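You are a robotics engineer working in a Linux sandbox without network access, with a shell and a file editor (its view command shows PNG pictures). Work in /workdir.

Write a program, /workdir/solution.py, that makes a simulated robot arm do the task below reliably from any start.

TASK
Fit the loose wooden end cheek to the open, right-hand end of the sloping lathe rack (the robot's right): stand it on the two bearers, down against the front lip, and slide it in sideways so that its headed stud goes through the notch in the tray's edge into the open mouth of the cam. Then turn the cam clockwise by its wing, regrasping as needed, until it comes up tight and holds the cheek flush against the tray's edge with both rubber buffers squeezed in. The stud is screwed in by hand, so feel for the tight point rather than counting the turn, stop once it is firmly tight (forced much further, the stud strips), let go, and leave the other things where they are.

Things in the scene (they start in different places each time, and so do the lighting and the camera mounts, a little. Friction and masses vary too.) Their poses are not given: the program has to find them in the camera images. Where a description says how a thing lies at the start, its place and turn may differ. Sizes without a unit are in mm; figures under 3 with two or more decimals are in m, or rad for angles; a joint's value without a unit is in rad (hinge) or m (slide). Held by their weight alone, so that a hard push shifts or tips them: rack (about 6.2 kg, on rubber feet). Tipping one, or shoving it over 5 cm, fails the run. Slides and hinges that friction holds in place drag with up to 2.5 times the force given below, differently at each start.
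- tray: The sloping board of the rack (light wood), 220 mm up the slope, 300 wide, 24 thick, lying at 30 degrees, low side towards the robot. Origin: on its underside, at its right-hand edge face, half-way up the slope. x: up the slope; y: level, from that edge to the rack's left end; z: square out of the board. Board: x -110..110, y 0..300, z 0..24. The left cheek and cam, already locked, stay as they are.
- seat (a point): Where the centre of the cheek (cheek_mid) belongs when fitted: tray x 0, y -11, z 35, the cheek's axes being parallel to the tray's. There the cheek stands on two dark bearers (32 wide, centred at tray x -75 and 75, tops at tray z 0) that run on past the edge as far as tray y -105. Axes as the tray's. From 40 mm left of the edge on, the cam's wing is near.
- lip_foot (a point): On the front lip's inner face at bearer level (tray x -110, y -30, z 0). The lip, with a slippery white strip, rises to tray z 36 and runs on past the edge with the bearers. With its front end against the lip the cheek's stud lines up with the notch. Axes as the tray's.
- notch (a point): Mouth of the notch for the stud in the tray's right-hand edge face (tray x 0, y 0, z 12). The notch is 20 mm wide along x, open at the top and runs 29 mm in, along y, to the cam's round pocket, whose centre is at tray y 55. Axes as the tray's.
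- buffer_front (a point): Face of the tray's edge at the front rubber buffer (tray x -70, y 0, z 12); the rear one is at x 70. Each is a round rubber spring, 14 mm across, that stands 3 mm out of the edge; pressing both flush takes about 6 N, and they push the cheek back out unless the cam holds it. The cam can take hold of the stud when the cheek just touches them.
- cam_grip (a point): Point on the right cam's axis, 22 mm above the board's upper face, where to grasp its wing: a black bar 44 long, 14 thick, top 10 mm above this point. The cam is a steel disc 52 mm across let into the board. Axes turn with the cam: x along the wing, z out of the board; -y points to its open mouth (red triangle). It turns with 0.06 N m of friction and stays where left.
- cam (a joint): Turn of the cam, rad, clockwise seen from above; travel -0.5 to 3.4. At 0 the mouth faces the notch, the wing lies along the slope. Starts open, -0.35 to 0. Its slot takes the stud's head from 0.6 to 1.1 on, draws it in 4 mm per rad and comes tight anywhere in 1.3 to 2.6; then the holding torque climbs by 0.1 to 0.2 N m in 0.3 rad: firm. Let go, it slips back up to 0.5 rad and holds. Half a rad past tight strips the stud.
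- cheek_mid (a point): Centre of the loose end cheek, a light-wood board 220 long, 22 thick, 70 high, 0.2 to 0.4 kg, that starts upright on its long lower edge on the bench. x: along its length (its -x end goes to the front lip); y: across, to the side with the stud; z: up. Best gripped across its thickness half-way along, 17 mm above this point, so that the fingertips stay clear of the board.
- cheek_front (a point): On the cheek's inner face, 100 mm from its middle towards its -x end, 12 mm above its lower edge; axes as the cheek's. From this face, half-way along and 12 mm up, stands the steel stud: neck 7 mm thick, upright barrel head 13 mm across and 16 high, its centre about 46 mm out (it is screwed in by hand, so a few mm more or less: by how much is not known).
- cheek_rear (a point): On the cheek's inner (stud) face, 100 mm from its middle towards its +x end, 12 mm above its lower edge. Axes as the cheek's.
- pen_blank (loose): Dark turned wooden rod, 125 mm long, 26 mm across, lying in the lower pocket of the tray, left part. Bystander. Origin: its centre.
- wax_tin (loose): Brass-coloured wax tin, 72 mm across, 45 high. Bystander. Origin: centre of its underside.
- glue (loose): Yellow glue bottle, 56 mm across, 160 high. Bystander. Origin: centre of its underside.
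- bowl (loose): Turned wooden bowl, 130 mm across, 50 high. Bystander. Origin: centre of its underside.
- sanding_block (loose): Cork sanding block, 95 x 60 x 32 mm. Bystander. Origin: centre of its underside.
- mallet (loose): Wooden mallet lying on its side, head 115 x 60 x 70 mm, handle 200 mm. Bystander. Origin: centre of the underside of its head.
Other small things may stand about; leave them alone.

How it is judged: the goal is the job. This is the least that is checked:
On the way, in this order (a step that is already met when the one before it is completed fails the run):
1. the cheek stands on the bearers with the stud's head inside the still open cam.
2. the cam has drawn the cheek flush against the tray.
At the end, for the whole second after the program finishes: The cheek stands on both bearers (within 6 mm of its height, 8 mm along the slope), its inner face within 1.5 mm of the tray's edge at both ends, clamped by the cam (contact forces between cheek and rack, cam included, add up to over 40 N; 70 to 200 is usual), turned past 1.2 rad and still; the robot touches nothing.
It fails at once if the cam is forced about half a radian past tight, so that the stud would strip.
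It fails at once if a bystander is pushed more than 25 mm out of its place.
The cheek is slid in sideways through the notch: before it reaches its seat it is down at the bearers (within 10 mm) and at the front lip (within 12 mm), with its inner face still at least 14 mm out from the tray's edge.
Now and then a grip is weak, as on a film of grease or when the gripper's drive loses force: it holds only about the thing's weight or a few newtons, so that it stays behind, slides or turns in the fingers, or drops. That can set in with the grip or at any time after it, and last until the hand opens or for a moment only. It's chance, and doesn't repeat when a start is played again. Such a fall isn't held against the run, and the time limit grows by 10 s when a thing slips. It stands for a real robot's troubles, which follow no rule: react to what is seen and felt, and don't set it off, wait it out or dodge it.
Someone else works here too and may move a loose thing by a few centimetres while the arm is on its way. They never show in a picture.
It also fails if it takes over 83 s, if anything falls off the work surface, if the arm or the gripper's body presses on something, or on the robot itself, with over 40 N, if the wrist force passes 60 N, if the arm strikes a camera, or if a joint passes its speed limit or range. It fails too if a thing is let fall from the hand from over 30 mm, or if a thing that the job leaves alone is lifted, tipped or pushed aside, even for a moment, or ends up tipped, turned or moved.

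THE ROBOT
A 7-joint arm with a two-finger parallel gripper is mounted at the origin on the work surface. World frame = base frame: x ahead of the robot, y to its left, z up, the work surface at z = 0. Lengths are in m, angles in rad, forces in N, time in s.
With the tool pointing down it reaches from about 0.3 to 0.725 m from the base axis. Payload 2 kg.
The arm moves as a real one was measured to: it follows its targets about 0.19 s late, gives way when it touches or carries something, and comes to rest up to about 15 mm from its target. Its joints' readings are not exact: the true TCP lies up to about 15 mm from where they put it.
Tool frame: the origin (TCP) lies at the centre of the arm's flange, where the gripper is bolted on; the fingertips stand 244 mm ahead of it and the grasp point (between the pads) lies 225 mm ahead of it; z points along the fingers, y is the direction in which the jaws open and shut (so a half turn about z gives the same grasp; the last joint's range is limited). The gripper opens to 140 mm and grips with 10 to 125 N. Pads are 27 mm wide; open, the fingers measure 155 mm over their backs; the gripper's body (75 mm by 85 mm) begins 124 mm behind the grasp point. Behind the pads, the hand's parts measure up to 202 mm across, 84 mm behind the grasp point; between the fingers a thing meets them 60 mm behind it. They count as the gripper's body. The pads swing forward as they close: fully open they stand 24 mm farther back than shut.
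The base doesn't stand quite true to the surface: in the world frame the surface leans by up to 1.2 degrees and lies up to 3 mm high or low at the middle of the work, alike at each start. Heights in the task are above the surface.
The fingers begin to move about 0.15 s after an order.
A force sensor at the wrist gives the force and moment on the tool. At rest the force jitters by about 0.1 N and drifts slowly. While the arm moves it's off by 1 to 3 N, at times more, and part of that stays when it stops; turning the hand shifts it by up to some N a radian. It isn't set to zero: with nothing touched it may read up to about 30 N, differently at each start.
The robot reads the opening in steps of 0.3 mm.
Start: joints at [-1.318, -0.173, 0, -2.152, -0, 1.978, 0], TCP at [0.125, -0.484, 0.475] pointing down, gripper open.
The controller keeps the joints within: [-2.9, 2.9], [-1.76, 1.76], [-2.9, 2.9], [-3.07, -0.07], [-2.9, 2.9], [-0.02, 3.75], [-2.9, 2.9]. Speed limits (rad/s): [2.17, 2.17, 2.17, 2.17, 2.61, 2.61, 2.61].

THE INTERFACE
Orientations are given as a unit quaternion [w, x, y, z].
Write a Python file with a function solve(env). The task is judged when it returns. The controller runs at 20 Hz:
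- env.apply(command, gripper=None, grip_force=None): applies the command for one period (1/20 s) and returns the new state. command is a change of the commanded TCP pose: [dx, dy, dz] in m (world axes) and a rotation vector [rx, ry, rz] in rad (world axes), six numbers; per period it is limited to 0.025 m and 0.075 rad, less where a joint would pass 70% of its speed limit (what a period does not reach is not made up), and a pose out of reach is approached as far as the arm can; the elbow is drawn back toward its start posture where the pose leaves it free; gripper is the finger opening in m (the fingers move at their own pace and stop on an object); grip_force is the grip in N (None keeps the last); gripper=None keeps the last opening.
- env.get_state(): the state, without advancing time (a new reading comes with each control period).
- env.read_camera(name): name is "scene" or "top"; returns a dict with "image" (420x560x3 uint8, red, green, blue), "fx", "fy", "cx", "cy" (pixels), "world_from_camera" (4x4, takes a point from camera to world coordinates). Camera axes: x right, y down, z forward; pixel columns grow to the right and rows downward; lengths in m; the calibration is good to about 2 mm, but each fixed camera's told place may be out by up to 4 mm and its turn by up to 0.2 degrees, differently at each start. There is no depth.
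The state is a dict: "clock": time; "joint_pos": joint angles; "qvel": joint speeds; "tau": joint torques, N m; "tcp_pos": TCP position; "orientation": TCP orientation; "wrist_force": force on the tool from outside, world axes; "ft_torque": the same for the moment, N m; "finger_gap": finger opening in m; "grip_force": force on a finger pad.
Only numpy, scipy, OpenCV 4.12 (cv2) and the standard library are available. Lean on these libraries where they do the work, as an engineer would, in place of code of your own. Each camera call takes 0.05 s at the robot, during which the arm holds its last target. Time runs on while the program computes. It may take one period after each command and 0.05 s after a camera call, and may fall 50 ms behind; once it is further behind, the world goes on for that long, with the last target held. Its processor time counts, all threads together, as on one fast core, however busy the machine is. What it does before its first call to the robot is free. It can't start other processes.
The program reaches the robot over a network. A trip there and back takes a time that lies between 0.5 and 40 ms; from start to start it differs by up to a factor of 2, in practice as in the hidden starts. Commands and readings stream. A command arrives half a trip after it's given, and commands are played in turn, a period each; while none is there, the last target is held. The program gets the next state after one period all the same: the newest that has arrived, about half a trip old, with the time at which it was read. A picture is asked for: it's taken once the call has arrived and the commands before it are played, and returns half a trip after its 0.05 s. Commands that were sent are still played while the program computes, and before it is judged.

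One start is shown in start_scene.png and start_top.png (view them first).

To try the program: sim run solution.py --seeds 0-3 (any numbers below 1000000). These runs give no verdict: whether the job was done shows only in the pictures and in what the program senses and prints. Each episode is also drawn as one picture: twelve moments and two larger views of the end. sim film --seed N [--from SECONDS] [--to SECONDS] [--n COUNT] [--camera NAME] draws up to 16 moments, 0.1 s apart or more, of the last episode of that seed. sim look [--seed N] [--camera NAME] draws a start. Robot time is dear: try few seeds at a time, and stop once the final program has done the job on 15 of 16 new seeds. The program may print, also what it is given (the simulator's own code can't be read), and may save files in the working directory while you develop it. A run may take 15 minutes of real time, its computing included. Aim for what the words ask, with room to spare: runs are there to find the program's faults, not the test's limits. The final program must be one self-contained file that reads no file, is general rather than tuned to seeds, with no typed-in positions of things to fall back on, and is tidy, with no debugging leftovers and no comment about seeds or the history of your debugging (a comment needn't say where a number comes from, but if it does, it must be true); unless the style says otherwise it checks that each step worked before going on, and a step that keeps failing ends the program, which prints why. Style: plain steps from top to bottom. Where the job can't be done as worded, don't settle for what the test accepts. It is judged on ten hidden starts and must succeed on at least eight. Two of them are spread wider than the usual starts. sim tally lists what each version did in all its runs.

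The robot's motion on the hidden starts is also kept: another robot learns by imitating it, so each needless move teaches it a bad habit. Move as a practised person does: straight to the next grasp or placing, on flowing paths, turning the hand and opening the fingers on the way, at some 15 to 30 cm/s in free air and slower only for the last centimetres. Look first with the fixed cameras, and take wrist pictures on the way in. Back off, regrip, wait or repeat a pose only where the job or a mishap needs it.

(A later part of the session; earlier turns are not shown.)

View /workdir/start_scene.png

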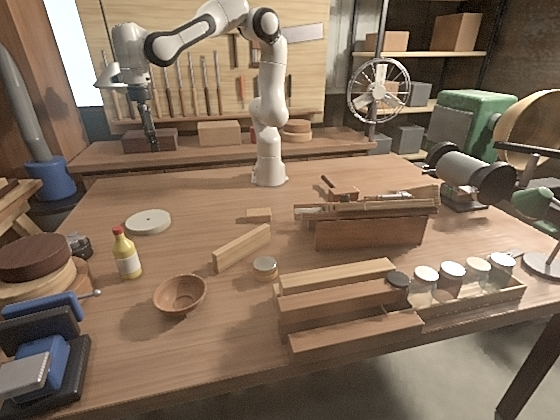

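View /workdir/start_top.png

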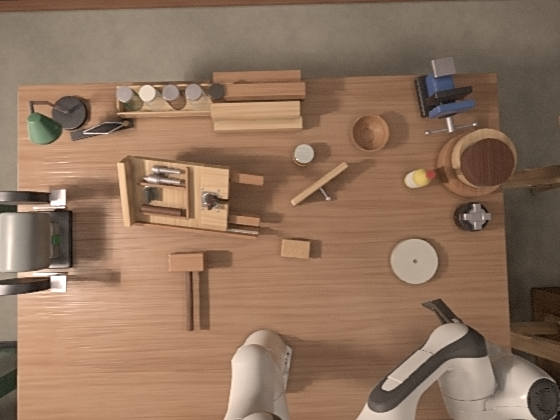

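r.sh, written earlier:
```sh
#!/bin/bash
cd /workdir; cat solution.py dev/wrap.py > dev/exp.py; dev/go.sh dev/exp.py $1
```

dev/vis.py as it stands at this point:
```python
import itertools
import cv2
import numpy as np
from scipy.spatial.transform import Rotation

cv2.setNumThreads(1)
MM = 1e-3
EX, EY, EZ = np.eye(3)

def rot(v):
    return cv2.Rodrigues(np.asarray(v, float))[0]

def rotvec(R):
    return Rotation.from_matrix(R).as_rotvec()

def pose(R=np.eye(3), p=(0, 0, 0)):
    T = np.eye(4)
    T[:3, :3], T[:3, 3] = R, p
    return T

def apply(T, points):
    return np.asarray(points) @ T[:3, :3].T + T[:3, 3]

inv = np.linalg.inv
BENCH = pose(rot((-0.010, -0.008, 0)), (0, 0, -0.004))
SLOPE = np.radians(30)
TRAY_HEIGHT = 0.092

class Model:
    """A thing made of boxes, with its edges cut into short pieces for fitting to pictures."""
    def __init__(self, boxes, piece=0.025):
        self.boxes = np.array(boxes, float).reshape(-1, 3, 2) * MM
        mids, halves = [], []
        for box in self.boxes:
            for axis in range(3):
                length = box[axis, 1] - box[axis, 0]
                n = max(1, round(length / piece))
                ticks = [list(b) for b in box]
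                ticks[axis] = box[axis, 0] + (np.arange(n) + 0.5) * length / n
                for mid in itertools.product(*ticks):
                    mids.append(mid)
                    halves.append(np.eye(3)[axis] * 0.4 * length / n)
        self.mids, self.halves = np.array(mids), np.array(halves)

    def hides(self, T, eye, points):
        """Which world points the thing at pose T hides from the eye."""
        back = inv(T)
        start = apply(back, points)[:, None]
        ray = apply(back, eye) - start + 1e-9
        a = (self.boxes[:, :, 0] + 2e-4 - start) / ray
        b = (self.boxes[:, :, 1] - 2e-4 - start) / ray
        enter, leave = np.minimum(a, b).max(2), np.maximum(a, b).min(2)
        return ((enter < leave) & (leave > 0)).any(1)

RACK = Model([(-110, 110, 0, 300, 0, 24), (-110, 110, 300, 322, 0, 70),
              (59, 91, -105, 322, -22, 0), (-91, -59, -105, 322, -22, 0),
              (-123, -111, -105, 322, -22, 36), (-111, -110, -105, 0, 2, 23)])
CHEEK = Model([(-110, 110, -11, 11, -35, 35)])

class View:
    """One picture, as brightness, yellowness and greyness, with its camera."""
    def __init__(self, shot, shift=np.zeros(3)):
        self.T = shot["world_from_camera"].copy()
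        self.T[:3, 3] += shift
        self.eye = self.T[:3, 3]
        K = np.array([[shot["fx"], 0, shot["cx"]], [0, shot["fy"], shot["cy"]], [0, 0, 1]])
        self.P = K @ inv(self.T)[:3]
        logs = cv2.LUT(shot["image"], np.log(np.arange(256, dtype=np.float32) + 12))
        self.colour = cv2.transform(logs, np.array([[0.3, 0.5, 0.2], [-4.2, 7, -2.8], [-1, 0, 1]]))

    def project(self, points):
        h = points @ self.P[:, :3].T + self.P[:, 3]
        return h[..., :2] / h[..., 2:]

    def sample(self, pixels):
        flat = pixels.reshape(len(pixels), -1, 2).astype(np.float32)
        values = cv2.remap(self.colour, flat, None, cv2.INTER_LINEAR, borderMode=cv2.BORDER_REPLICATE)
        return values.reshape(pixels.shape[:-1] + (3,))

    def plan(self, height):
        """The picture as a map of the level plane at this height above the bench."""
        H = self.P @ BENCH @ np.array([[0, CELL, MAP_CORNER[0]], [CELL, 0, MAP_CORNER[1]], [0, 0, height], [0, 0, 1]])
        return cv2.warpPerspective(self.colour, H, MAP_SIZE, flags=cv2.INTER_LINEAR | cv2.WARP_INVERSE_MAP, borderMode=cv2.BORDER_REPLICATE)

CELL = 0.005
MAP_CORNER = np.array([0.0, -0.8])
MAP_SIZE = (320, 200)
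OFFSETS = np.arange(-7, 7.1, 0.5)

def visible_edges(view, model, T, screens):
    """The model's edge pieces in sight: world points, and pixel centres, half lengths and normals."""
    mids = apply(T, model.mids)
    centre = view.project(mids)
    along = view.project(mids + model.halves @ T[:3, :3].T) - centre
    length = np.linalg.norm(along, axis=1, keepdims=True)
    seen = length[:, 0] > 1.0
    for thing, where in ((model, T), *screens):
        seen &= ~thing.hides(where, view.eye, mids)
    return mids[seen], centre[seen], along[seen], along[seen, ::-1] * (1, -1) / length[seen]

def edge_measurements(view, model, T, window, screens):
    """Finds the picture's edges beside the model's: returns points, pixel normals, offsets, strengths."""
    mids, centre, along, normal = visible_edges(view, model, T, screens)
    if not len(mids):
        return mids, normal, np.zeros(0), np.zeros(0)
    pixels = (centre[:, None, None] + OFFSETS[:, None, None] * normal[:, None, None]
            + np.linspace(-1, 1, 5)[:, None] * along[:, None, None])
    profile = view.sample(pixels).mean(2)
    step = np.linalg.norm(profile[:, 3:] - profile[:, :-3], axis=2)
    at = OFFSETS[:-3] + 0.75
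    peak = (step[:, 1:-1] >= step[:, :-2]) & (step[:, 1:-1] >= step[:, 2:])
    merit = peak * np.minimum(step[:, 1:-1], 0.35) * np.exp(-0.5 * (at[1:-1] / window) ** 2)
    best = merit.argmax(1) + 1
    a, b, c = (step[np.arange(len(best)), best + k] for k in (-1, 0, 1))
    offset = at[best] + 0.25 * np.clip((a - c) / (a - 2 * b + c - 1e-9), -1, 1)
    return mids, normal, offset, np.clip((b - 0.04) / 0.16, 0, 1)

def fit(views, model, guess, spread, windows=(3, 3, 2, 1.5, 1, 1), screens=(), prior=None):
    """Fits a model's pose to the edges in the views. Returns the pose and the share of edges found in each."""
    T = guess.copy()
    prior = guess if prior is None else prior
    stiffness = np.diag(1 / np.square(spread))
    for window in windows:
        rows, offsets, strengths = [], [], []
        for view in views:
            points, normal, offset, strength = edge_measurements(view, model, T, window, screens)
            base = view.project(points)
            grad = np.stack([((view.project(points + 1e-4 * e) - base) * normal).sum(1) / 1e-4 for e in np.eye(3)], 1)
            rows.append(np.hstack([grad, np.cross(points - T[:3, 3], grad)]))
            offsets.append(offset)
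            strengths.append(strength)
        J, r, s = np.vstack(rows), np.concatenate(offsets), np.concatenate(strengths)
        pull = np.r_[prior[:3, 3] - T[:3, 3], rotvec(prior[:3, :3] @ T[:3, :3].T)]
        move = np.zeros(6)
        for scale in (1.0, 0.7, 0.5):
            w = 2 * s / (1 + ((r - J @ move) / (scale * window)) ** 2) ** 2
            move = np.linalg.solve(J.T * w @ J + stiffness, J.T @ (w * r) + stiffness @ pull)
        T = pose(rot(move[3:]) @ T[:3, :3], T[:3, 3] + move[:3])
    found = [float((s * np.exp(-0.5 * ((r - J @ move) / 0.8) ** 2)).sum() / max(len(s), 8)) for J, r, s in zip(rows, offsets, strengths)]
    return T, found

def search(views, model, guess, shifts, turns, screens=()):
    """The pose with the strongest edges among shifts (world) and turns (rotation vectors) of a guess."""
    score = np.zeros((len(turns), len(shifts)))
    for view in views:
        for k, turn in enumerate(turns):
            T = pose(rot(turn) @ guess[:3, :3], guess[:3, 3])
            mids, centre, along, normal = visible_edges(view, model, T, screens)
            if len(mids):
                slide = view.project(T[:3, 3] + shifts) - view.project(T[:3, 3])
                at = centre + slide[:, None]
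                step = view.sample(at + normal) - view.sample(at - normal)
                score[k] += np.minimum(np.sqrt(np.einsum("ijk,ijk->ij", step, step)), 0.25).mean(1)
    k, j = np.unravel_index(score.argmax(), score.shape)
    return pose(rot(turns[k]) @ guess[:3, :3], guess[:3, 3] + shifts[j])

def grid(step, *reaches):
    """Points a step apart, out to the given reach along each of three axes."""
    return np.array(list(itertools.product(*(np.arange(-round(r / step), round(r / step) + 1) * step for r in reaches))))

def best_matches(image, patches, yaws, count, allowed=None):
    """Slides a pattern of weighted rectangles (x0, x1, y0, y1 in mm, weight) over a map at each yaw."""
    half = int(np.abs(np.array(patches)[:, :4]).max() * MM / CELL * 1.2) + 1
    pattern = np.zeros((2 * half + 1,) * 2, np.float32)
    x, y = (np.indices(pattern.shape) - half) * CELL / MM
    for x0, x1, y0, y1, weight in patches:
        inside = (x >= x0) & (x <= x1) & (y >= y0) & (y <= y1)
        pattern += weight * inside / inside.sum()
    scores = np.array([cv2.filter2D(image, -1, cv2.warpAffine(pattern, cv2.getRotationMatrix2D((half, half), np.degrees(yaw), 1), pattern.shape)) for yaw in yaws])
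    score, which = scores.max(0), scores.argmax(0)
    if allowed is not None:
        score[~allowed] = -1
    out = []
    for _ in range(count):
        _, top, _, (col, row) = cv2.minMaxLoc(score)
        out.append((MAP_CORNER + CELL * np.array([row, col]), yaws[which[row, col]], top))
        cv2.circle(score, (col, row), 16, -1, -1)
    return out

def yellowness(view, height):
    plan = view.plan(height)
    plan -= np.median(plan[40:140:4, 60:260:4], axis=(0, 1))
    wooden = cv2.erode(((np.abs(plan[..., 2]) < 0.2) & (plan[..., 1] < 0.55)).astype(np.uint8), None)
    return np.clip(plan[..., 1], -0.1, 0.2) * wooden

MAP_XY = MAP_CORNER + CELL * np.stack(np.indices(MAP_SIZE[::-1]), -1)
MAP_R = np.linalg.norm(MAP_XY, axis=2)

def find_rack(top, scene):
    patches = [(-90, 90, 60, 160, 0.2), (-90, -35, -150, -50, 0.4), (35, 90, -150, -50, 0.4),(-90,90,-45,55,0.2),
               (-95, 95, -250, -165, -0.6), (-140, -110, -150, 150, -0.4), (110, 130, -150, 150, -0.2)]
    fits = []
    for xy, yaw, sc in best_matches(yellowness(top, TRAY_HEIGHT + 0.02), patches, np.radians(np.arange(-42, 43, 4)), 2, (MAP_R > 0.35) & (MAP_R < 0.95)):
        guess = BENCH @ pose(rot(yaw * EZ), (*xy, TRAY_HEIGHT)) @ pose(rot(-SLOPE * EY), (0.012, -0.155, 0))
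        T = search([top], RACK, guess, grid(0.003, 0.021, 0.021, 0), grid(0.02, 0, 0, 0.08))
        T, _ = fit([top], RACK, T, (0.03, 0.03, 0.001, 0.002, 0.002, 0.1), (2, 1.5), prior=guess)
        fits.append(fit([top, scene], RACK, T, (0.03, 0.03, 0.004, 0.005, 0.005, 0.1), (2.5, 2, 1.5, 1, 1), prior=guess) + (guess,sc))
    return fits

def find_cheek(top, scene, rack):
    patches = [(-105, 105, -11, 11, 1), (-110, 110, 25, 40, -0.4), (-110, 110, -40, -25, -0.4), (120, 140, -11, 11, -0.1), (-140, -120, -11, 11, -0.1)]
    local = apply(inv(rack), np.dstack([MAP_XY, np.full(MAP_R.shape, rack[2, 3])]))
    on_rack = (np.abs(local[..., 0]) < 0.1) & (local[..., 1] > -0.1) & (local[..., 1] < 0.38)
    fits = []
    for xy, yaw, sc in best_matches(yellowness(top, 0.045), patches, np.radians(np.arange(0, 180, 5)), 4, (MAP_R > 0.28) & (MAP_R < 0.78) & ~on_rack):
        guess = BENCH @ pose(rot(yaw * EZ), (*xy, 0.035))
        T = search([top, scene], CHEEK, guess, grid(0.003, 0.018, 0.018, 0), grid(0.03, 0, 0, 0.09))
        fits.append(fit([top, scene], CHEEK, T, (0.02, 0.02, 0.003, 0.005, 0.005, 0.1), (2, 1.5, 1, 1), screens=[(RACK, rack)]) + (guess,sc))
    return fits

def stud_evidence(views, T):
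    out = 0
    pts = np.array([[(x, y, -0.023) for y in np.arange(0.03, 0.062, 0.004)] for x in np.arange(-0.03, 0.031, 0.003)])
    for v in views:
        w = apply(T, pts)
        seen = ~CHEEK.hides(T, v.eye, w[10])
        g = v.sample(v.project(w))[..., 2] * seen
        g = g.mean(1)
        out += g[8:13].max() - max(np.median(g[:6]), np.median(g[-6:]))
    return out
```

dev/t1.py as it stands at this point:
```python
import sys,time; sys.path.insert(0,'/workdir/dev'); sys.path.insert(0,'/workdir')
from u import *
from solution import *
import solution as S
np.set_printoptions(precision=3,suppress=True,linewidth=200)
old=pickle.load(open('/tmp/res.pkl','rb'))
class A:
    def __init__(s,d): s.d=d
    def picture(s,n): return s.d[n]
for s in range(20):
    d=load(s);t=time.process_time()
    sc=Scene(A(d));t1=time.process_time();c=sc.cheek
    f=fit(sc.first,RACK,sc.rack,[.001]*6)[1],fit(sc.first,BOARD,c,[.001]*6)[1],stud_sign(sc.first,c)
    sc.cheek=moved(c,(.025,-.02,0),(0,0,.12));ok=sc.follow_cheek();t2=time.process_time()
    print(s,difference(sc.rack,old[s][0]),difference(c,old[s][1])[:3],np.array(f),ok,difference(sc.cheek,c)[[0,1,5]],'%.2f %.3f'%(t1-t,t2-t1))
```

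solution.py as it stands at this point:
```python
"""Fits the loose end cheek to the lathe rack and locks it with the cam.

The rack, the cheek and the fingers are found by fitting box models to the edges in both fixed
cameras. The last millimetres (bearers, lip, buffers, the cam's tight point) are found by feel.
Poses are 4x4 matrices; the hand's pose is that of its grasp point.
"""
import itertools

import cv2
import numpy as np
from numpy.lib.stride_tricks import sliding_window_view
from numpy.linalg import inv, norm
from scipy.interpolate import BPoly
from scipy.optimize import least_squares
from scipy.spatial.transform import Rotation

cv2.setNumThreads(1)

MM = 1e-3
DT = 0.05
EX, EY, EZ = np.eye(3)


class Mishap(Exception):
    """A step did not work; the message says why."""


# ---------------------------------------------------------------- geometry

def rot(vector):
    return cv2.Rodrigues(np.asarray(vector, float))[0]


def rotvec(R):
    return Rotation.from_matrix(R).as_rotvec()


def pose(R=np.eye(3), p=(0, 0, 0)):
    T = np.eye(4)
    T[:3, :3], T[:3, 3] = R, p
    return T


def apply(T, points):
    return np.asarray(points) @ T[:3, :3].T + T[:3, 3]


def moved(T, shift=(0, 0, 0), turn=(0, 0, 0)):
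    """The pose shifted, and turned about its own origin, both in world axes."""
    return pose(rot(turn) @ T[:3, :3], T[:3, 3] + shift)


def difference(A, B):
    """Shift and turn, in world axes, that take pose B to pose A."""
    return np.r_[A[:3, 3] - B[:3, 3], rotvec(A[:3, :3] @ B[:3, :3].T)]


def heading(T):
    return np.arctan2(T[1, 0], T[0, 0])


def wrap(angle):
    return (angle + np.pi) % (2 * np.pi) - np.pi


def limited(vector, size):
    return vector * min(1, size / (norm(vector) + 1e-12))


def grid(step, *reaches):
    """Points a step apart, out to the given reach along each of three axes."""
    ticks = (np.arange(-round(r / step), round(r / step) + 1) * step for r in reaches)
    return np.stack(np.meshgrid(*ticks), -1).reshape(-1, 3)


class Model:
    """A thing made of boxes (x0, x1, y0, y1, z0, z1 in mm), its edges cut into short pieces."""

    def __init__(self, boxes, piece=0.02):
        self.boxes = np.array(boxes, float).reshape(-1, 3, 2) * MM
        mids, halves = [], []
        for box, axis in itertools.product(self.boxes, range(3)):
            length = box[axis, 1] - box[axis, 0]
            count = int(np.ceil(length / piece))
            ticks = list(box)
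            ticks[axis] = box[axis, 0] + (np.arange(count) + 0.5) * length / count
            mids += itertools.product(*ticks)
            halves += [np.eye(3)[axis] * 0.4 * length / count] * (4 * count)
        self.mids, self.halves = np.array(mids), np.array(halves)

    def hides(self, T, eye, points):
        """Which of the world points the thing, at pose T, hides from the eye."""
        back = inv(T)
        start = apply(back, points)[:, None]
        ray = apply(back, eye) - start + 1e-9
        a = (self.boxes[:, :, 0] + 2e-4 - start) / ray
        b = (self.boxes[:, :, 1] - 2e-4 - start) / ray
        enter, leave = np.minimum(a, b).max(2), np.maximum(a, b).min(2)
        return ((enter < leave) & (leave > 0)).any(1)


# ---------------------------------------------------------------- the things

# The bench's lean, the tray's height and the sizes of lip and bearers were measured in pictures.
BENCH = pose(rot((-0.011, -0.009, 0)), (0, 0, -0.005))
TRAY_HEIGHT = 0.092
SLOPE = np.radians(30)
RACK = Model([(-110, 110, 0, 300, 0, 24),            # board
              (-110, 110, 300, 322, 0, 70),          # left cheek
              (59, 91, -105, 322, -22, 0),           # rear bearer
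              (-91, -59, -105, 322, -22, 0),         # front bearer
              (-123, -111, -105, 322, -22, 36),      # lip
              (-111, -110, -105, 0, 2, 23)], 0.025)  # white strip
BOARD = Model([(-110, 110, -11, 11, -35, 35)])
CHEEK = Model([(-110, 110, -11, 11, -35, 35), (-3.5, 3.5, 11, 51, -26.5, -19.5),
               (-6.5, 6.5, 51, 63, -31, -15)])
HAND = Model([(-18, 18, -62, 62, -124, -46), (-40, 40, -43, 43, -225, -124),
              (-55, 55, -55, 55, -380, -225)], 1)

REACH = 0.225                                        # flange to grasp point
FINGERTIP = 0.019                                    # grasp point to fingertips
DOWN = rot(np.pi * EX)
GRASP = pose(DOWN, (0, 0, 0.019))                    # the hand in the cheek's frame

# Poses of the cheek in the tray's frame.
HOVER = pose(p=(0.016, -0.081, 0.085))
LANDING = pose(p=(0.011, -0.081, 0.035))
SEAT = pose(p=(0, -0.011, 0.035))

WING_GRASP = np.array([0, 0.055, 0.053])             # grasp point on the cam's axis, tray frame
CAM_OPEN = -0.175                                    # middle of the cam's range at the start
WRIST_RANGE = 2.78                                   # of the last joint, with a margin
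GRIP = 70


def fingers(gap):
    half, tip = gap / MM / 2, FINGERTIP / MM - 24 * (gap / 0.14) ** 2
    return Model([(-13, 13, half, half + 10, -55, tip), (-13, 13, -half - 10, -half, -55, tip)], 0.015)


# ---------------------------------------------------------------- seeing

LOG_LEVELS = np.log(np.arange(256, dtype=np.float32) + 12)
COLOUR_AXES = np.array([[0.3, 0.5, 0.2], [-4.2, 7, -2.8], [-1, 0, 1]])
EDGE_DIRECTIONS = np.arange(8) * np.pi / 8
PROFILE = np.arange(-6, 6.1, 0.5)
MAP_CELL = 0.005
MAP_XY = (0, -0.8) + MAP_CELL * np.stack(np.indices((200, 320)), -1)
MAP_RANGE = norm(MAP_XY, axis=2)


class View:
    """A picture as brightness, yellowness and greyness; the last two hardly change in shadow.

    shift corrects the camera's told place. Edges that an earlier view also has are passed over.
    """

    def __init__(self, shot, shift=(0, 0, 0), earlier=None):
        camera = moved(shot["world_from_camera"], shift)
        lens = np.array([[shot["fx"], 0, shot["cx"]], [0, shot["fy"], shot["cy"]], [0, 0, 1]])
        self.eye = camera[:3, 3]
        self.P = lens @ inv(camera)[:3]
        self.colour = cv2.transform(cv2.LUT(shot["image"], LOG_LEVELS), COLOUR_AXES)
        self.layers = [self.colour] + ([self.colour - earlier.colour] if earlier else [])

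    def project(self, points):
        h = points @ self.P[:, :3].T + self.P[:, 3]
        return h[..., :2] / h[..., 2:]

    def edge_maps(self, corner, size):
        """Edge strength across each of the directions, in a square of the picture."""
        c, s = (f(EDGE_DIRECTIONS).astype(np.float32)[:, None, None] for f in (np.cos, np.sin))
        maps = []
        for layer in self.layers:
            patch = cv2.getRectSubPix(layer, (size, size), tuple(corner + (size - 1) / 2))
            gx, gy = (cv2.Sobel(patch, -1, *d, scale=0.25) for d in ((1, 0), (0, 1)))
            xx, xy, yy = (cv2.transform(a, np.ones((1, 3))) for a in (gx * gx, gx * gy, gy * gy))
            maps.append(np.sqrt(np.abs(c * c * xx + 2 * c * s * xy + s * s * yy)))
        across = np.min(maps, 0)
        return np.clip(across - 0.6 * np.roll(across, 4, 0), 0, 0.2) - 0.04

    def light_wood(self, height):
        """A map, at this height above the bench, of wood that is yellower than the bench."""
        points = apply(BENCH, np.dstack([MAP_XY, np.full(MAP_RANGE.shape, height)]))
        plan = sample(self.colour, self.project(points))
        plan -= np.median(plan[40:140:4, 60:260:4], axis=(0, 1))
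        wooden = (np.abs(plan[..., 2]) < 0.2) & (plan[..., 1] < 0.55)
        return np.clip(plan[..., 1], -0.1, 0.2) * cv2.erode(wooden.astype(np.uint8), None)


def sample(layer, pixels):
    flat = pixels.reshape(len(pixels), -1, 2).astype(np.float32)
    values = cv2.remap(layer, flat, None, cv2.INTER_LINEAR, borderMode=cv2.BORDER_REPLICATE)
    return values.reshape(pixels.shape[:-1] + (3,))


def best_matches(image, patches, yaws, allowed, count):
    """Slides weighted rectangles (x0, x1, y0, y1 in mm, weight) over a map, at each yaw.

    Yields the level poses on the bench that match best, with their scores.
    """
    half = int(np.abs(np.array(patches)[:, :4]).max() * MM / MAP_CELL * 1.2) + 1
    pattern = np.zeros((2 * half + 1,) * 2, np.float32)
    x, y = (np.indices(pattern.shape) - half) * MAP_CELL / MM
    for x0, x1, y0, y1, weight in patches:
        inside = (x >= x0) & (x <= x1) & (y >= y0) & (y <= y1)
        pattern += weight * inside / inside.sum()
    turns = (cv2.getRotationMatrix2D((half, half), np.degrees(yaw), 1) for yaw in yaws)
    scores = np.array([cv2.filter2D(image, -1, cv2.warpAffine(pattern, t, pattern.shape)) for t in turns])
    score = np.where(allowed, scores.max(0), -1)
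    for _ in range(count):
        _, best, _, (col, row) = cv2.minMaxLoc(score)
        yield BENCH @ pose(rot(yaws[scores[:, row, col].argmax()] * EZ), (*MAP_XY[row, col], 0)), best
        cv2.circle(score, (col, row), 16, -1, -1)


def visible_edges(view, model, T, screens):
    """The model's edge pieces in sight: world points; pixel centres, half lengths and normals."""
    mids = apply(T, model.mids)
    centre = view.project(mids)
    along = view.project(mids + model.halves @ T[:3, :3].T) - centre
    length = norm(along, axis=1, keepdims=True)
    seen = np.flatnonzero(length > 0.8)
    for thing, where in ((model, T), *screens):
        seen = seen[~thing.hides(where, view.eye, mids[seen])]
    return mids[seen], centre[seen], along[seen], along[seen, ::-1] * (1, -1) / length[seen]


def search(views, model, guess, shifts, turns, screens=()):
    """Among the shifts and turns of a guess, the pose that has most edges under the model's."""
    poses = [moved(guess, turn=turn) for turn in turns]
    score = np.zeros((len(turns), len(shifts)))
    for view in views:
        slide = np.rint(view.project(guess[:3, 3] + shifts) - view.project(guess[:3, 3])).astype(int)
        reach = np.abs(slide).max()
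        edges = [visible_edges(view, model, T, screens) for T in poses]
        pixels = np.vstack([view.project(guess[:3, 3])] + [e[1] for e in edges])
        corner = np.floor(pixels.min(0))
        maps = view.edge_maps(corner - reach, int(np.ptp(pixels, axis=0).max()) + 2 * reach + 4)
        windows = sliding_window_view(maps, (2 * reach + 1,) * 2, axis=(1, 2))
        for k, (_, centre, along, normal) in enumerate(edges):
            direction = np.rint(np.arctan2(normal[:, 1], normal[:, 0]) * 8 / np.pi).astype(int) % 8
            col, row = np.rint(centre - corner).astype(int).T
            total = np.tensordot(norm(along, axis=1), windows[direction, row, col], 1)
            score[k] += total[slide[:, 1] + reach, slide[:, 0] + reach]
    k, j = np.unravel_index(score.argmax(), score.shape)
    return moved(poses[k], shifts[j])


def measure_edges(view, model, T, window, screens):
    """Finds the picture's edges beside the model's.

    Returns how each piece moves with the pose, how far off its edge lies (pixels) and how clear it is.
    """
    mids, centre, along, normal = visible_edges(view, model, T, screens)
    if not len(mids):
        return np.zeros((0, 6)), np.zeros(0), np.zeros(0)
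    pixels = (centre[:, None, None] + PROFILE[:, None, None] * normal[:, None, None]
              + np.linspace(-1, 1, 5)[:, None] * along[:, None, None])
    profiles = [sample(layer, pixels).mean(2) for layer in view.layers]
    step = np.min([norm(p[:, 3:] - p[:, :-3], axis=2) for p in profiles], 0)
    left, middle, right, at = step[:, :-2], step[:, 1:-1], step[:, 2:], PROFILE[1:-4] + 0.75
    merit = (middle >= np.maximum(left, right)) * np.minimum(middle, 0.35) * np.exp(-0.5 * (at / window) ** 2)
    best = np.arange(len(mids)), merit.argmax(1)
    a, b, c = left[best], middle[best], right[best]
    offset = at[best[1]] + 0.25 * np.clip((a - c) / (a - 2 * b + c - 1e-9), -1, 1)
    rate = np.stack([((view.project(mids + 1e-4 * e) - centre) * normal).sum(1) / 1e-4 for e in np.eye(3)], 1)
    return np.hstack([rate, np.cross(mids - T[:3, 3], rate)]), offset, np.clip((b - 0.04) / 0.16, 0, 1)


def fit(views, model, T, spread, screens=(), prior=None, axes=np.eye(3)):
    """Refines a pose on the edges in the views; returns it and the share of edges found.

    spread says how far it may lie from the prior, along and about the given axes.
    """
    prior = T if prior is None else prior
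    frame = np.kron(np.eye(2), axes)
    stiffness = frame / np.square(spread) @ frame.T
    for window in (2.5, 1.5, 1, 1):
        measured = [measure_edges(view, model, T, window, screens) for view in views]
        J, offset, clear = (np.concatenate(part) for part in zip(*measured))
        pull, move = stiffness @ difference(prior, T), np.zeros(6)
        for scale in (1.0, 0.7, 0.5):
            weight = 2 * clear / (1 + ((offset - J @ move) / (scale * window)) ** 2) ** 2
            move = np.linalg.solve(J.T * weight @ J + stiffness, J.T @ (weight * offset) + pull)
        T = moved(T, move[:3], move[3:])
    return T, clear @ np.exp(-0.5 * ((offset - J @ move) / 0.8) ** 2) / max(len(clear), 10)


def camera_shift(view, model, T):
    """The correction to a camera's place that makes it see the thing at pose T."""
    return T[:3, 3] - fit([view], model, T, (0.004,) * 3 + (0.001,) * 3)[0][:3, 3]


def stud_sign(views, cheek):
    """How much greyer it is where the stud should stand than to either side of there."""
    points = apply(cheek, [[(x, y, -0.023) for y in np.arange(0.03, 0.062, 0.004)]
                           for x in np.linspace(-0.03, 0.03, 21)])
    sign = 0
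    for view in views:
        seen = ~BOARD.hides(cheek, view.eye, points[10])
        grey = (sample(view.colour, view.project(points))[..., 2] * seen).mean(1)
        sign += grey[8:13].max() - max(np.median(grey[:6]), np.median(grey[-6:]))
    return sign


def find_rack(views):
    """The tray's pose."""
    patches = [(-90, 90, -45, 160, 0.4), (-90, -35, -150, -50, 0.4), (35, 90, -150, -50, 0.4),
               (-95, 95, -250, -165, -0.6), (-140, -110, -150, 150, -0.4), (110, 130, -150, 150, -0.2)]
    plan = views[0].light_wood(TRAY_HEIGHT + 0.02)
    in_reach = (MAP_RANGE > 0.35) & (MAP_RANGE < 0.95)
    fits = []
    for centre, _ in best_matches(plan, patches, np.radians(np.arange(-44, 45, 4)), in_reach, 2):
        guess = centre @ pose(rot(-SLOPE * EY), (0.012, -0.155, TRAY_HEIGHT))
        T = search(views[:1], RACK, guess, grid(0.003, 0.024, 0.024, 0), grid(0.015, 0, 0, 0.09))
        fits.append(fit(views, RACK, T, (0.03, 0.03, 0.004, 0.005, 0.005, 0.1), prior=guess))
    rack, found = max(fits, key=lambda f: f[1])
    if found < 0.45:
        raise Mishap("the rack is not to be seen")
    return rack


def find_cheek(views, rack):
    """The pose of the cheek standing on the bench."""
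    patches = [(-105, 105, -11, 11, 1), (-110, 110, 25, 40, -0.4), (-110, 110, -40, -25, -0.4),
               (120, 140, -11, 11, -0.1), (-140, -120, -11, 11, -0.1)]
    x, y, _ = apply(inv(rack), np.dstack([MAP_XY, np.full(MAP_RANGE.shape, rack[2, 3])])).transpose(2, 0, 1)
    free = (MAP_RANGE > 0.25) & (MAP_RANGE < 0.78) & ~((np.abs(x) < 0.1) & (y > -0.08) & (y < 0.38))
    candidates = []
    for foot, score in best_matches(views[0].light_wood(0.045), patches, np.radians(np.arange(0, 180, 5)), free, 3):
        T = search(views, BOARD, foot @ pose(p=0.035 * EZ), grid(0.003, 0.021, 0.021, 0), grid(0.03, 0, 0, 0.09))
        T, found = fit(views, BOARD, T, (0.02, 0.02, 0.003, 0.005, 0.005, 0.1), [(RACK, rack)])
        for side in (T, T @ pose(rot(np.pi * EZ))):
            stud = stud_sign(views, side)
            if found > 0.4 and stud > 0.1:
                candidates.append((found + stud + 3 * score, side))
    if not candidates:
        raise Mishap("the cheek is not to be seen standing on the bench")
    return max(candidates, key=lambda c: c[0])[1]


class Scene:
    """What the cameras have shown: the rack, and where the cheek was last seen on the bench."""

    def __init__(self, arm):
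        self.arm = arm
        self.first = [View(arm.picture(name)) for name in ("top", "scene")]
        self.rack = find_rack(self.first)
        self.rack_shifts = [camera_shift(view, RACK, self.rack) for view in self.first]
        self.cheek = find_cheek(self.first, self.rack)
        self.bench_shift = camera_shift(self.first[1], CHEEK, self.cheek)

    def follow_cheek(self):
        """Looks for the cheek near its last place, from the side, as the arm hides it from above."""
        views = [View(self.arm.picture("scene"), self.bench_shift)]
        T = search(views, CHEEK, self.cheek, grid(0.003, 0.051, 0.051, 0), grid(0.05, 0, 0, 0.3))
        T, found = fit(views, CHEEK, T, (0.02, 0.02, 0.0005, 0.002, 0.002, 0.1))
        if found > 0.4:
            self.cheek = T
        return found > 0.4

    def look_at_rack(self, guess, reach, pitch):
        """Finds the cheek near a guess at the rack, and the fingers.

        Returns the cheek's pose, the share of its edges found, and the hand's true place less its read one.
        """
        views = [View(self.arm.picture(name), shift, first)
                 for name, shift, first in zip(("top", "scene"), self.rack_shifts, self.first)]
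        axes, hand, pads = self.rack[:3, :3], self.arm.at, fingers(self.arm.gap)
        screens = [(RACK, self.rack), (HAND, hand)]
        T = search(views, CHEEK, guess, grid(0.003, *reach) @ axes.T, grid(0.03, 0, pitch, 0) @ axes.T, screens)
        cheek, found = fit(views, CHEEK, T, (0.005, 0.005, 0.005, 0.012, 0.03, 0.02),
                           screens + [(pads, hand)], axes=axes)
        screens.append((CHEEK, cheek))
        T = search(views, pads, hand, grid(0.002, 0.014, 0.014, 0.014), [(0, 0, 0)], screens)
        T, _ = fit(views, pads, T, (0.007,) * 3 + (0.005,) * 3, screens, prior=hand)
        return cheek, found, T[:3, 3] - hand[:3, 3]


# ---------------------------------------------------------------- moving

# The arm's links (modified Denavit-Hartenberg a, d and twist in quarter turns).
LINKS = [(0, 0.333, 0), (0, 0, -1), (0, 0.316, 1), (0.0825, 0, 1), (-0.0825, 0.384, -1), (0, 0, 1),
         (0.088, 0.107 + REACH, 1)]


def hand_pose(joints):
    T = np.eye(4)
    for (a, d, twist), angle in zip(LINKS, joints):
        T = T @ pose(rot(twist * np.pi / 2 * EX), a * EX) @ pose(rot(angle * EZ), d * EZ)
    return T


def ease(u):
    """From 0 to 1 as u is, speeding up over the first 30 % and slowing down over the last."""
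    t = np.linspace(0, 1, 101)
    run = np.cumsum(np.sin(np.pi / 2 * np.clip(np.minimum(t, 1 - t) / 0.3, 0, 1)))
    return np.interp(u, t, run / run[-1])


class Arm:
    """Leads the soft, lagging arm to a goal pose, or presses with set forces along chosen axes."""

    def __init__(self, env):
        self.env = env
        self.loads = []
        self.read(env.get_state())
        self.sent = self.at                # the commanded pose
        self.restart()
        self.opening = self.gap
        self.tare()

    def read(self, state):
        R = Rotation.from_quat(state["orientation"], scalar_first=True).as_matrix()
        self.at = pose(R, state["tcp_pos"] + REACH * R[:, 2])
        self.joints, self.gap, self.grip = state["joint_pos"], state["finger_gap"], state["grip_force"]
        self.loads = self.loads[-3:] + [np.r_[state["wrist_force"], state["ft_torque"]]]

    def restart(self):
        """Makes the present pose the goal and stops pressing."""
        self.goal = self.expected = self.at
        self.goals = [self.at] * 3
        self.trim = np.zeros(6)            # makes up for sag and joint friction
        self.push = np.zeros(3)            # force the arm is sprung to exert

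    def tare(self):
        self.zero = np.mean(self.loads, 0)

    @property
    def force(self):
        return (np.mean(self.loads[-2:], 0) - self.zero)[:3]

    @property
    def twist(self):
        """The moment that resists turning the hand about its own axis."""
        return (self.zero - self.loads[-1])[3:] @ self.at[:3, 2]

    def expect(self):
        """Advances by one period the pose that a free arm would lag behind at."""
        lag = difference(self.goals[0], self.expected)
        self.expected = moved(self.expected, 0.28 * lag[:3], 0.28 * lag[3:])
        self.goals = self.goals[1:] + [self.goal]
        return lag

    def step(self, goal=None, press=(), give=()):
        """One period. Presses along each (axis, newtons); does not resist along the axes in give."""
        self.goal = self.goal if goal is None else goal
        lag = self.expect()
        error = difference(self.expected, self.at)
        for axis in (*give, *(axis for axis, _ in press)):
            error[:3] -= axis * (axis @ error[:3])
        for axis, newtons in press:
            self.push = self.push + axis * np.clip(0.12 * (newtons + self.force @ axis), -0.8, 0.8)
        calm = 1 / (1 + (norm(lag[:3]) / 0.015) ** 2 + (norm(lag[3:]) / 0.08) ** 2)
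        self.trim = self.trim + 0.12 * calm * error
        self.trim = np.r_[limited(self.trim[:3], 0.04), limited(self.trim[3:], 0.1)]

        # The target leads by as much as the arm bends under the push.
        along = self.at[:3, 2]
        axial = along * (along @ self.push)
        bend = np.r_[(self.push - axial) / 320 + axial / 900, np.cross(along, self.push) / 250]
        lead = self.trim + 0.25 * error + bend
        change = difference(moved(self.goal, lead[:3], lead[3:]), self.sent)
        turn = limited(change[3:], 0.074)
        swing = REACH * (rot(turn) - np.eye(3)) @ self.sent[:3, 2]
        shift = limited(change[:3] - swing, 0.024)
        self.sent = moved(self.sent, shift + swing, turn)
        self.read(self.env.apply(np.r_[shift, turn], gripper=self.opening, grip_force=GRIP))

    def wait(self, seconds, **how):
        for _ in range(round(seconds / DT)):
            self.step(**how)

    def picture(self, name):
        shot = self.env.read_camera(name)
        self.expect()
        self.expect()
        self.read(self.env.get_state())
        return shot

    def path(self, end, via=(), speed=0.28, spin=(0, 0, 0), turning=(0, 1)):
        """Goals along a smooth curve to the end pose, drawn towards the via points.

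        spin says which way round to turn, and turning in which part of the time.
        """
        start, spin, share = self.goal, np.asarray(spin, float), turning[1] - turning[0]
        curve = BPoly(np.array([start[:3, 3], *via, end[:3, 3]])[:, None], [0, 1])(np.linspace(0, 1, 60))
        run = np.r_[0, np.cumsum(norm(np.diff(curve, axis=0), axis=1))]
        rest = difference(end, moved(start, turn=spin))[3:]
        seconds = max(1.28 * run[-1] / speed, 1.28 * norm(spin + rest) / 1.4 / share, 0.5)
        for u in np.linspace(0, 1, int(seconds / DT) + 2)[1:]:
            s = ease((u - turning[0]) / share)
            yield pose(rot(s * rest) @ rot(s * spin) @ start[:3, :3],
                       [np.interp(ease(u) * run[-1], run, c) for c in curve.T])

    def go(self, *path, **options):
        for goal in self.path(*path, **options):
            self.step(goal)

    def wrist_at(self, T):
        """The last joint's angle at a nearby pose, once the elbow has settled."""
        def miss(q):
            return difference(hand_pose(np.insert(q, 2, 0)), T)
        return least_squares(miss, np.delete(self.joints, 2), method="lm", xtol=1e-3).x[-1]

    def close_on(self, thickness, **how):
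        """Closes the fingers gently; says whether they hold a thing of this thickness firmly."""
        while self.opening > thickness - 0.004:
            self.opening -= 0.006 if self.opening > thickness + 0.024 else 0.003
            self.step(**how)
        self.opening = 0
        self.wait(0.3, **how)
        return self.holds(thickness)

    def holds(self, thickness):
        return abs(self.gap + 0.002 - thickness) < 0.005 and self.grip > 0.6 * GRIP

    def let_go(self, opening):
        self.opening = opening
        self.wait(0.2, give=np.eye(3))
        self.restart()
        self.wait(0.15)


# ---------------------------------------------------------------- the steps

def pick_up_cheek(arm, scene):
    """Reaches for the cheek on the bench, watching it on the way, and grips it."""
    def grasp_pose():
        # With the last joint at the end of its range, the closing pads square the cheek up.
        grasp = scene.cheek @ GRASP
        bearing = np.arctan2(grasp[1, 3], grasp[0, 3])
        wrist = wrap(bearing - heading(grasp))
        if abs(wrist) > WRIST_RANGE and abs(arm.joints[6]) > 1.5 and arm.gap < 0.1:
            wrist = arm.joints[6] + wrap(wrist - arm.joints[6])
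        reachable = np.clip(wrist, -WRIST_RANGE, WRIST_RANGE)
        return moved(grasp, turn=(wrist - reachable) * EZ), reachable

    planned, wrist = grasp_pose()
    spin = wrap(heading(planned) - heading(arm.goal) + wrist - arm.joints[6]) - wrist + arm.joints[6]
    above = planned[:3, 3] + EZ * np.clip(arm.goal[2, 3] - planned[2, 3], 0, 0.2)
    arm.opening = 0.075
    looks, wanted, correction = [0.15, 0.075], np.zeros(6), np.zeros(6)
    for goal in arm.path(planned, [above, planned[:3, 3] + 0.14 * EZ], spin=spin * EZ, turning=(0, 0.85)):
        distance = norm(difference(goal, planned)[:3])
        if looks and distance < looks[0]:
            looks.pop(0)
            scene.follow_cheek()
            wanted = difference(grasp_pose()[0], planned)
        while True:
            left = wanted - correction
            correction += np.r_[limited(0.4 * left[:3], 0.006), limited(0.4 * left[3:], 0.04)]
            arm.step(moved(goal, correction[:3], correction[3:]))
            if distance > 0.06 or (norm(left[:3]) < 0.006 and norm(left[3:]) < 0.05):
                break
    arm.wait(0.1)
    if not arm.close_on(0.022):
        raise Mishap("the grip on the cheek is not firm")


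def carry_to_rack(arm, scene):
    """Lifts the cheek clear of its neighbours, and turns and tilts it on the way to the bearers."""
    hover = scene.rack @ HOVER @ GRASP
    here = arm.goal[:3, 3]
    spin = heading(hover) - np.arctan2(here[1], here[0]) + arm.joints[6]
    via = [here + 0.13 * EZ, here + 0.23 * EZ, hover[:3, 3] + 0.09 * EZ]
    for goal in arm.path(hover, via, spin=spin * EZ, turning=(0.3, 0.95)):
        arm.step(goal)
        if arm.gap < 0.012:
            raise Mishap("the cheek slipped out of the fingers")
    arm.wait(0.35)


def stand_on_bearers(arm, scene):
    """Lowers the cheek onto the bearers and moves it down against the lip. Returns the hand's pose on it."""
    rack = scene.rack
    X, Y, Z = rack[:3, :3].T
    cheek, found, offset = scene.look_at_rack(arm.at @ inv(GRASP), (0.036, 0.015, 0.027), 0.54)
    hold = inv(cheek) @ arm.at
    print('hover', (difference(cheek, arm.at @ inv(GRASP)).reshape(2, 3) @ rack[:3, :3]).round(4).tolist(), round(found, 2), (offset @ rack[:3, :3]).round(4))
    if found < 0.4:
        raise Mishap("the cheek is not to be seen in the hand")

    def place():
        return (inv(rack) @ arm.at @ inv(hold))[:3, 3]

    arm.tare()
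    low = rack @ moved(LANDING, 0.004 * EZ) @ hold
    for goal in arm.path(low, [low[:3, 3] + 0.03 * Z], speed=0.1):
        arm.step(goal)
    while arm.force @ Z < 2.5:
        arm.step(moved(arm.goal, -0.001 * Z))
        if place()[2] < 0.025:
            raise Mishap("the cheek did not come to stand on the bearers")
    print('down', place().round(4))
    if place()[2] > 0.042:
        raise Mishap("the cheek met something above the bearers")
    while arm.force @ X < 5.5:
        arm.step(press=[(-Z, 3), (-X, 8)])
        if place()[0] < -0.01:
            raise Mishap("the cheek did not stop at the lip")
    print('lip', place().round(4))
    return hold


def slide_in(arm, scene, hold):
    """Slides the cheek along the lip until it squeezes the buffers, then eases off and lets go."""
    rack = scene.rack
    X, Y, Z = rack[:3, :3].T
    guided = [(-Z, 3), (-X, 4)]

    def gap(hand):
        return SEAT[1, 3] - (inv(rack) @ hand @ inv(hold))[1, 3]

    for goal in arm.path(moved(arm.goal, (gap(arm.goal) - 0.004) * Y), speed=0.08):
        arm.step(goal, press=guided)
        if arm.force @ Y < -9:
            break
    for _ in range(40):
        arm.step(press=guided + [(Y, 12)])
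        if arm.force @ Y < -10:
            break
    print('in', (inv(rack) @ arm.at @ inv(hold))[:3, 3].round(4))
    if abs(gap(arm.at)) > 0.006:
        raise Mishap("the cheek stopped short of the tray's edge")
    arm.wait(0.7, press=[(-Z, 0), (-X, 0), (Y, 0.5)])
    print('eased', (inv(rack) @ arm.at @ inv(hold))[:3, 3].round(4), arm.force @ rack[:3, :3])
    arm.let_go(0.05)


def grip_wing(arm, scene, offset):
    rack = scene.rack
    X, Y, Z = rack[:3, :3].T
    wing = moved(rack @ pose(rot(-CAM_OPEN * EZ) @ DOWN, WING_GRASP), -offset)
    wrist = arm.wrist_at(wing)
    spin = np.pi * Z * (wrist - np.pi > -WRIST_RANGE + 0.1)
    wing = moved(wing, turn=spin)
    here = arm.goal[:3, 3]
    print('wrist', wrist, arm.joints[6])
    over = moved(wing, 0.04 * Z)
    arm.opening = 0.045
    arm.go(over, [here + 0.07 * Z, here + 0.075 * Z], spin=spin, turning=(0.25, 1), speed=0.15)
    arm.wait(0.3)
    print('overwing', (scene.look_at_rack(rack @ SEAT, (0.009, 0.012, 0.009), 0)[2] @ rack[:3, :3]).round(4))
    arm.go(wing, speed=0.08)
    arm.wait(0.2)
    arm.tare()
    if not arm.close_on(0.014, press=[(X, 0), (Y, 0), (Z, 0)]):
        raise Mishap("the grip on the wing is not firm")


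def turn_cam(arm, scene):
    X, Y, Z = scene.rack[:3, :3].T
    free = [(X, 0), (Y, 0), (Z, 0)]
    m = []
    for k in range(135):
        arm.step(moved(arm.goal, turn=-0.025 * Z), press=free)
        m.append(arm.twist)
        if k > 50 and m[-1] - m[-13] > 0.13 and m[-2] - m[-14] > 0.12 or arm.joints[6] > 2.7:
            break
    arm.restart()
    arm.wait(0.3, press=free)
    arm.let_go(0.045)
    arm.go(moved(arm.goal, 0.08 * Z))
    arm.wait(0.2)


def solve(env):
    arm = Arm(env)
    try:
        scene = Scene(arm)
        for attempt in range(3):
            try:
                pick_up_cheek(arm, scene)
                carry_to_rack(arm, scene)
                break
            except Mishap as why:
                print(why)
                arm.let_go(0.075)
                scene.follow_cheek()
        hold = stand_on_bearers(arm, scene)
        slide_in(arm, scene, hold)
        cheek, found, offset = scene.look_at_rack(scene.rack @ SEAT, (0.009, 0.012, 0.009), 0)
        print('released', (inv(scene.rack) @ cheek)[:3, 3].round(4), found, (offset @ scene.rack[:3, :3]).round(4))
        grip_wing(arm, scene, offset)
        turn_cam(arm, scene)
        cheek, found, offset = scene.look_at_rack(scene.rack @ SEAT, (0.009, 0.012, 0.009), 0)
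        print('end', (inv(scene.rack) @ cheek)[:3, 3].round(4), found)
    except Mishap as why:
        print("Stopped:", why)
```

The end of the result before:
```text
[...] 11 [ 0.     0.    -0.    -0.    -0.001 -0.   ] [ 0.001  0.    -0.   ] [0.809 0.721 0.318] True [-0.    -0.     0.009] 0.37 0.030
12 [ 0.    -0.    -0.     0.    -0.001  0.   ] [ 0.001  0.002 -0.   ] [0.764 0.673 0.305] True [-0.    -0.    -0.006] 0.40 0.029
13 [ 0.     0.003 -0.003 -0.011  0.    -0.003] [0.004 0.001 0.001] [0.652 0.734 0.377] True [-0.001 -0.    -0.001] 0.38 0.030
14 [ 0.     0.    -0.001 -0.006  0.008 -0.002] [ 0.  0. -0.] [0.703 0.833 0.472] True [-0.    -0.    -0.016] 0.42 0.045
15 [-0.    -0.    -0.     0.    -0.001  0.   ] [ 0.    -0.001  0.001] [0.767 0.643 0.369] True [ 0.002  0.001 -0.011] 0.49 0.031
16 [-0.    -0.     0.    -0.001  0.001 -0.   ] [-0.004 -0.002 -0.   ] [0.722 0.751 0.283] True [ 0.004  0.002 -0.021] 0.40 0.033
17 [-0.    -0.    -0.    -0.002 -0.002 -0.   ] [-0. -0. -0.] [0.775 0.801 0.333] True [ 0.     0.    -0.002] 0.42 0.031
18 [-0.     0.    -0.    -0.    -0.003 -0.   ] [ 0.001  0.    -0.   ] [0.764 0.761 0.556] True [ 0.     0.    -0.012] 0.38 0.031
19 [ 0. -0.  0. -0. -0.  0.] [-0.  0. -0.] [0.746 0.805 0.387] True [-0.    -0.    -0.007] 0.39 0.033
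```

```bash
cd /workdir; python3 - <<'E'
t=open('solution.py').read()
t=t.replace('''    return T[:3, 3] - fit([view], model, T, (0.004,) * 3 + (0.001,) * 3)[0][:3, 3]
''','''    across = np.linalg.svd([T[:3, 3] - view.eye])[2]
    seen = search([view], model, T, grid(0.002, 0, 0.014, 0.014) @ across, [(0, 0, 0)])
    seen, _ = fit([view], model, seen, (0.004,) * 3 + (0.001,) * 3)
    return T[:3, 3] - seen[:3, 3]
''')
t=t.replace('''def find_rack(views):
    """The tray's pose."""''','''def find_rack(top):
    """The tray's pose as seen from above."""''')
t=t.replace("plan = views[0].light_wood(TRAY","plan = top.light_wood(TRAY").replace("search(views[:1], RACK","search([top], RACK")
t=t.replace("fits.append(fit(views, RACK, T, (0.03, 0.03, 0.004, 0.005, 0.005, 0.1), prior=guess))","fits.append(fit([top], RACK, T, (0.03, 0.03, 0.0005, 0.002, 0.002, 0.1), prior=guess))")
a=t.index("        self.first = [View(arm");b=t.index("    def follow_cheek")
t=t[:a]+'''        shots = [arm.picture(name) for name in CAMERAS]
        top, side = map(View, shots)
        rack = find_rack(top)
        # The cameras' told places are both a little out: shift them until they agree on the rack.
        mismatch = camera_shift(side, RACK, rack)
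        share = -mismatch * (0.4, 0.5, 0)
        self.shifts = [share, share + mismatch]
        self.first = [View(shot, shift) for shot, shift in zip(shots, self.shifts)]
        self.rack, _ = fit(self.first, RACK, moved(rack, share), (0.003, 0.003, 0.001, 0.004, 0.004, 0.02))
        self.cheek = find_cheek(self.first, self.rack)
        self.bench_shift = self.shifts[1] + camera_shift(self.first[1], CHEEK, self.cheek)

'''+t[b:]
t=t.replace('zip(("top", "scene"), self.rack_shifts,','zip(CAMERAS, self.shifts,').replace("LOG_LEVELS =",'CAMERAS = ("top", "scene")\nLOG_LEVELS =',1)
open('solution.py','w').write(t)
E
sed -i 's/self.rack_shifts/self.shifts/' dev/wrap.py
sed -i "s/print(s,difference/N.append((sc.rack[:3,:3]@rot(SLOPE*EY))[:,2]);print(s,sc.shifts[1]-sc.shifts[0],sc.bench_shift-sc.shifts[1],difference/; s/^class A/N=[]\nclass A/" dev/t1.py; echo "print(np.mean(N,0),np.std(N,0))" >> dev/t1.py
OMP_NUM_THREADS=1 OPENBLAS_NUM_THREADS=1 python3 dev/t1.py; dev/r.sh 2-4
```

```text
0 [ 0.002  0.001 -0.004] [0. 0. 0.] [ 0.     0.001 -0.004  0.001  0.002  0.001] [ 0.001  0.    -0.004] [0.786 0.791 0.302] True [-0.     0.    -0.006] 0.45 0.039
1 [-0.002  0.003  0.   ] [0.001 0.    0.   ] [ 0.001 -0.001  0.002 -0.002 -0.002  0.   ] [0.004 0.003 0.003] [0.743 0.796 0.333] True [-0.    0.   -0.01] 0.49 0.041
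2 [ 0.004  0.001 -0.005] [-0.    -0.001  0.001] [-0.001  0.    -0.002  0.003 -0.003  0.001] [-0.001 -0.001 -0.004] [0.784 0.754 0.311] True [ 0.001  0.001 -0.01 ] 0.48 0.039
3 [ 0.002 -0.002  0.001] [-0.001 -0.    -0.   ] [-0.001  0.001  0.    -0.    -0.    -0.   ] [-0.001 -0.001 -0.   ] [0.786 0.915 0.313] True [ 0.    -0.    -0.008] 0.48 0.040
4 [ 0.001  0.    -0.006] [0.001 0.006 0.   ] [ 0.     0.    -0.004  0.001 -0.011  0.003] [ 0.001 -0.    -0.006] [0.793 0.806 0.288] True [-0.    -0.    -0.001] 0.48 0.038
5 [ 0.002  0.001 -0.002] [ 0.001 -0.001  0.001] [-0.     0.    -0.003 -0.001  0.001  0.001] [ 0.001  0.001 -0.002] [0.786 0.776 0.448] True [-0.    -0.    -0.012] 0.48 0.029
6 [ 0.003  0.003 -0.003] [ 0.    -0.001  0.   ] [-0.001  0.    -0.004  0.001  0.002  0.   ] [-0.002 -0.    -0.005] [0.792 0.84  0.298] True [-0.  0.  0.] 0.38 0.038
7 [-0.002 -0.003 -0.002] [0.001 0.006 0.   ] [ 0.001  0.002 -0.001 -0.    -0.    -0.   ] [ 0.001 -0.001 -0.   ] [0.754 0.812 0.326] True [-0.    -0.    -0.007] 0.48 0.039
8 [-0.002 -0.002  0.004] [ 0. -0.  0.] [ 0.001 -0.001  0.005 -0.002 -0.001 -0.   ] [ 0.002 -0.001  0.005] [0.772 0.807 0.352] True [-0.    -0.     0.002] 0.46 0.030
9 [ 0.006  0.003 -0.003] [-0.    -0.     0.001] [-0.002 -0.    -0.006 -0.002  0.003 -0.   ] [-0.003 -0.001 -0.005] [0.751 0.682 0.298] True [-0.001 -0.    -0.001] 0.38 0.029
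10 [ 0.002 -0.001  0.   ] [0. 0. 0.] [-0.001  0.001 -0.    -0.001 -0.    -0.   ] [ 0.    -0.    -0.001] [0.789 0.704 0.299] True [-0.    -0.    -0.001] 0.40 0.033
11 [0.    0.003 0.   ] [-0.001  0.    -0.   ] [-0.    -0.002  0.001 -0.001 -0.001  0.   ] [0.001 0.001 0.002] [0.813 0.783 0.326] True [ 0.  0. -0.] 0.39 0.033
12 [0.    0.004 0.003] [0.001 0.    0.   ] [-0.001 -0.003  0.002  0.    -0.003  0.   ] [0.001 0.002 0.003] [0.778 0.697 0.299] True [-0.     0.    -0.007] 0.38 0.029
13 [ 0.006  0.007 -0.001] [-0.002 -0.003  0.004] [-0.002 -0.002 -0.004 -0.001 -0.001  0.001] [0.003 0.    0.004] [0.736 0.641 0.485] True [ 0.     0.    -0.012] 0.38 0.030
14 [ 0.004  0.001 -0.002] [-0.001  0.001 -0.   ] [-0.001  0.001 -0.004 -0.001  0.004 -0.001] [-0.001  0.    -0.003] [0.733 0.832 0.49 ] True [ 0.     0.    -0.015] 0.38 0.031
15 [ 0.002 -0.001 -0.   ] [-0.001 -0.001  0.002] [-0.001  0.001 -0.001 -0.    -0.001  0.   ] [-0.001 -0.001  0.   ] [0.769 0.655 0.367] True [ 0.002  0.001 -0.01 ] 0.39 0.033
16 [-0.002 -0.007  0.004] [ 0.001  0.001 -0.   ] [ 0.     0.003  0.004  0.    -0.002 -0.   ] [-0.006 -0.002 -0.001] [0.753 0.846 0.283] True [-0.    -0.     0.001] 0.38 0.029
17 [0.    0.002 0.004] [-0.001 -0.    -0.   ] [-0.001 -0.002  0.003 -0.001 -0.003 -0.001] [-0.     0.001  0.004] [0.787 0.803 0.34 ] True [ 0.     0.    -0.002] 0.36 0.029
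18 [-0.    -0.001  0.001] [0.001 0.001 0.   ] [-0.     0.     0.    -0.001 -0.002  0.   ] [ 0.001  0.001 -0.   ] [0.766 0.749 0.558] True [-0.001 -0.    -0.012] 0.44 0.034
19 [ 0.     0.002 -0.005] [0.001 0.001 0.001] [-0.    -0.001  0.     0.005 -0.002  0.001] [-0.     0.001 -0.005] [0.776 0.823 0.385] True [-0.     0.001 -0.006] 0.49 0.045
[-0.01   0.011  1.   ] [0.002 0.002 0.   ]
seed 2: ran (25.57 s, 0.4 s of it while the program computed)
  peaks (forces smoothed over 0.04 s; joint_speed as a share of its limit): {'wrist_N': 24.08, 'joint_speed': 0.51}; upsets: ['cheek was moved 19 mm at 2.1 s']
  printed:
    hover [[-0.0166, -0.0004, 0.0008], [-0.0022, 0.0403, 0.0046]] 0.78 [-0.0089  0.0017 -0.0023]
    down [ 0.0082 -0.0857  0.037 ]
    lip [-0.0031 -0.0761  0.0385]
    in [-0.004  -0.0085  0.0385]
    eased [-0.0039 -0.01    0.038 ] [ 0.41565065 -3.83226378  0.15368491]
    released [ 0.0018 -0.0154  0.0376] 0.697589562252154 [-0.0047 -0.0005  0.0018]
    wrist 1.1388847610278066 1.1418632420945556
    overwing [-0.0052 -0.0005 -0.0024]
    end [ 0.0011 -0.0115  0.0374] 0.7640925085814625
seed 3: ran (26.81 s, 0.26 s of it while the program computed)
  peaks (forces smoothed over 0.04 s; joint_speed as a share of its limit): {'wrist_N': 14.5, 'joint_speed': 0.6}; upsets: ['cheek was moved 25 mm at 1.8 s']
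  printed:
    hover [[-0.0158, 0.0013, 0.0021], [-0.0026, 0.04, -0.0086]] 0.81 [-0.0067  0.002   0.0037]
    down [ 0.006  -0.0835  0.0369]
    lip [-0.0012 -0.0787  0.0373]
    in [-0.0022 -0.0066  0.0382]
    eased [-0.0021 -0.0084  0.0379] [ 0.81567595 -3.28546275  1.99361617]
    released [ 0.0034 -0.0155  0.0383] 0.7559759440306674 [-0.0052  0.0014  0.0016]
    wrist 0.8029235063354381 0.6767891774030542
    overwing [-0.0053 -0.0005 -0.0009]
    end [ 0.0015 -0.0107  0.0339] 0.7480051798237117
seed 4: ran (13.21 s, 0.39 s of it while the program computed)
  peaks (forces smoothed over 0.04 s; joint_speed as a share of its limit): {'wrist_N': 17.94, 'joint_speed': 0.61}
  printed:
    the cheek slipped out of the fingers
    hover [[-0.0433, 0.0026, -0.0008], [0.0013, -0.2729, -0.0103]] 0.65 [ 0.0015  0.0046 -0.0024]
    down [ 0.0109 -0.0817  0.0531]
    Stopped: the cheek met something above the bearers
seed 2 drawn, picture: /workdir/pics/film_28_2.png
seed 3 drawn, picture: /workdir/pics/film_28_3.png
seed 4 drawn, picture: /workdir/pics/film_28_4.png
3 run
```

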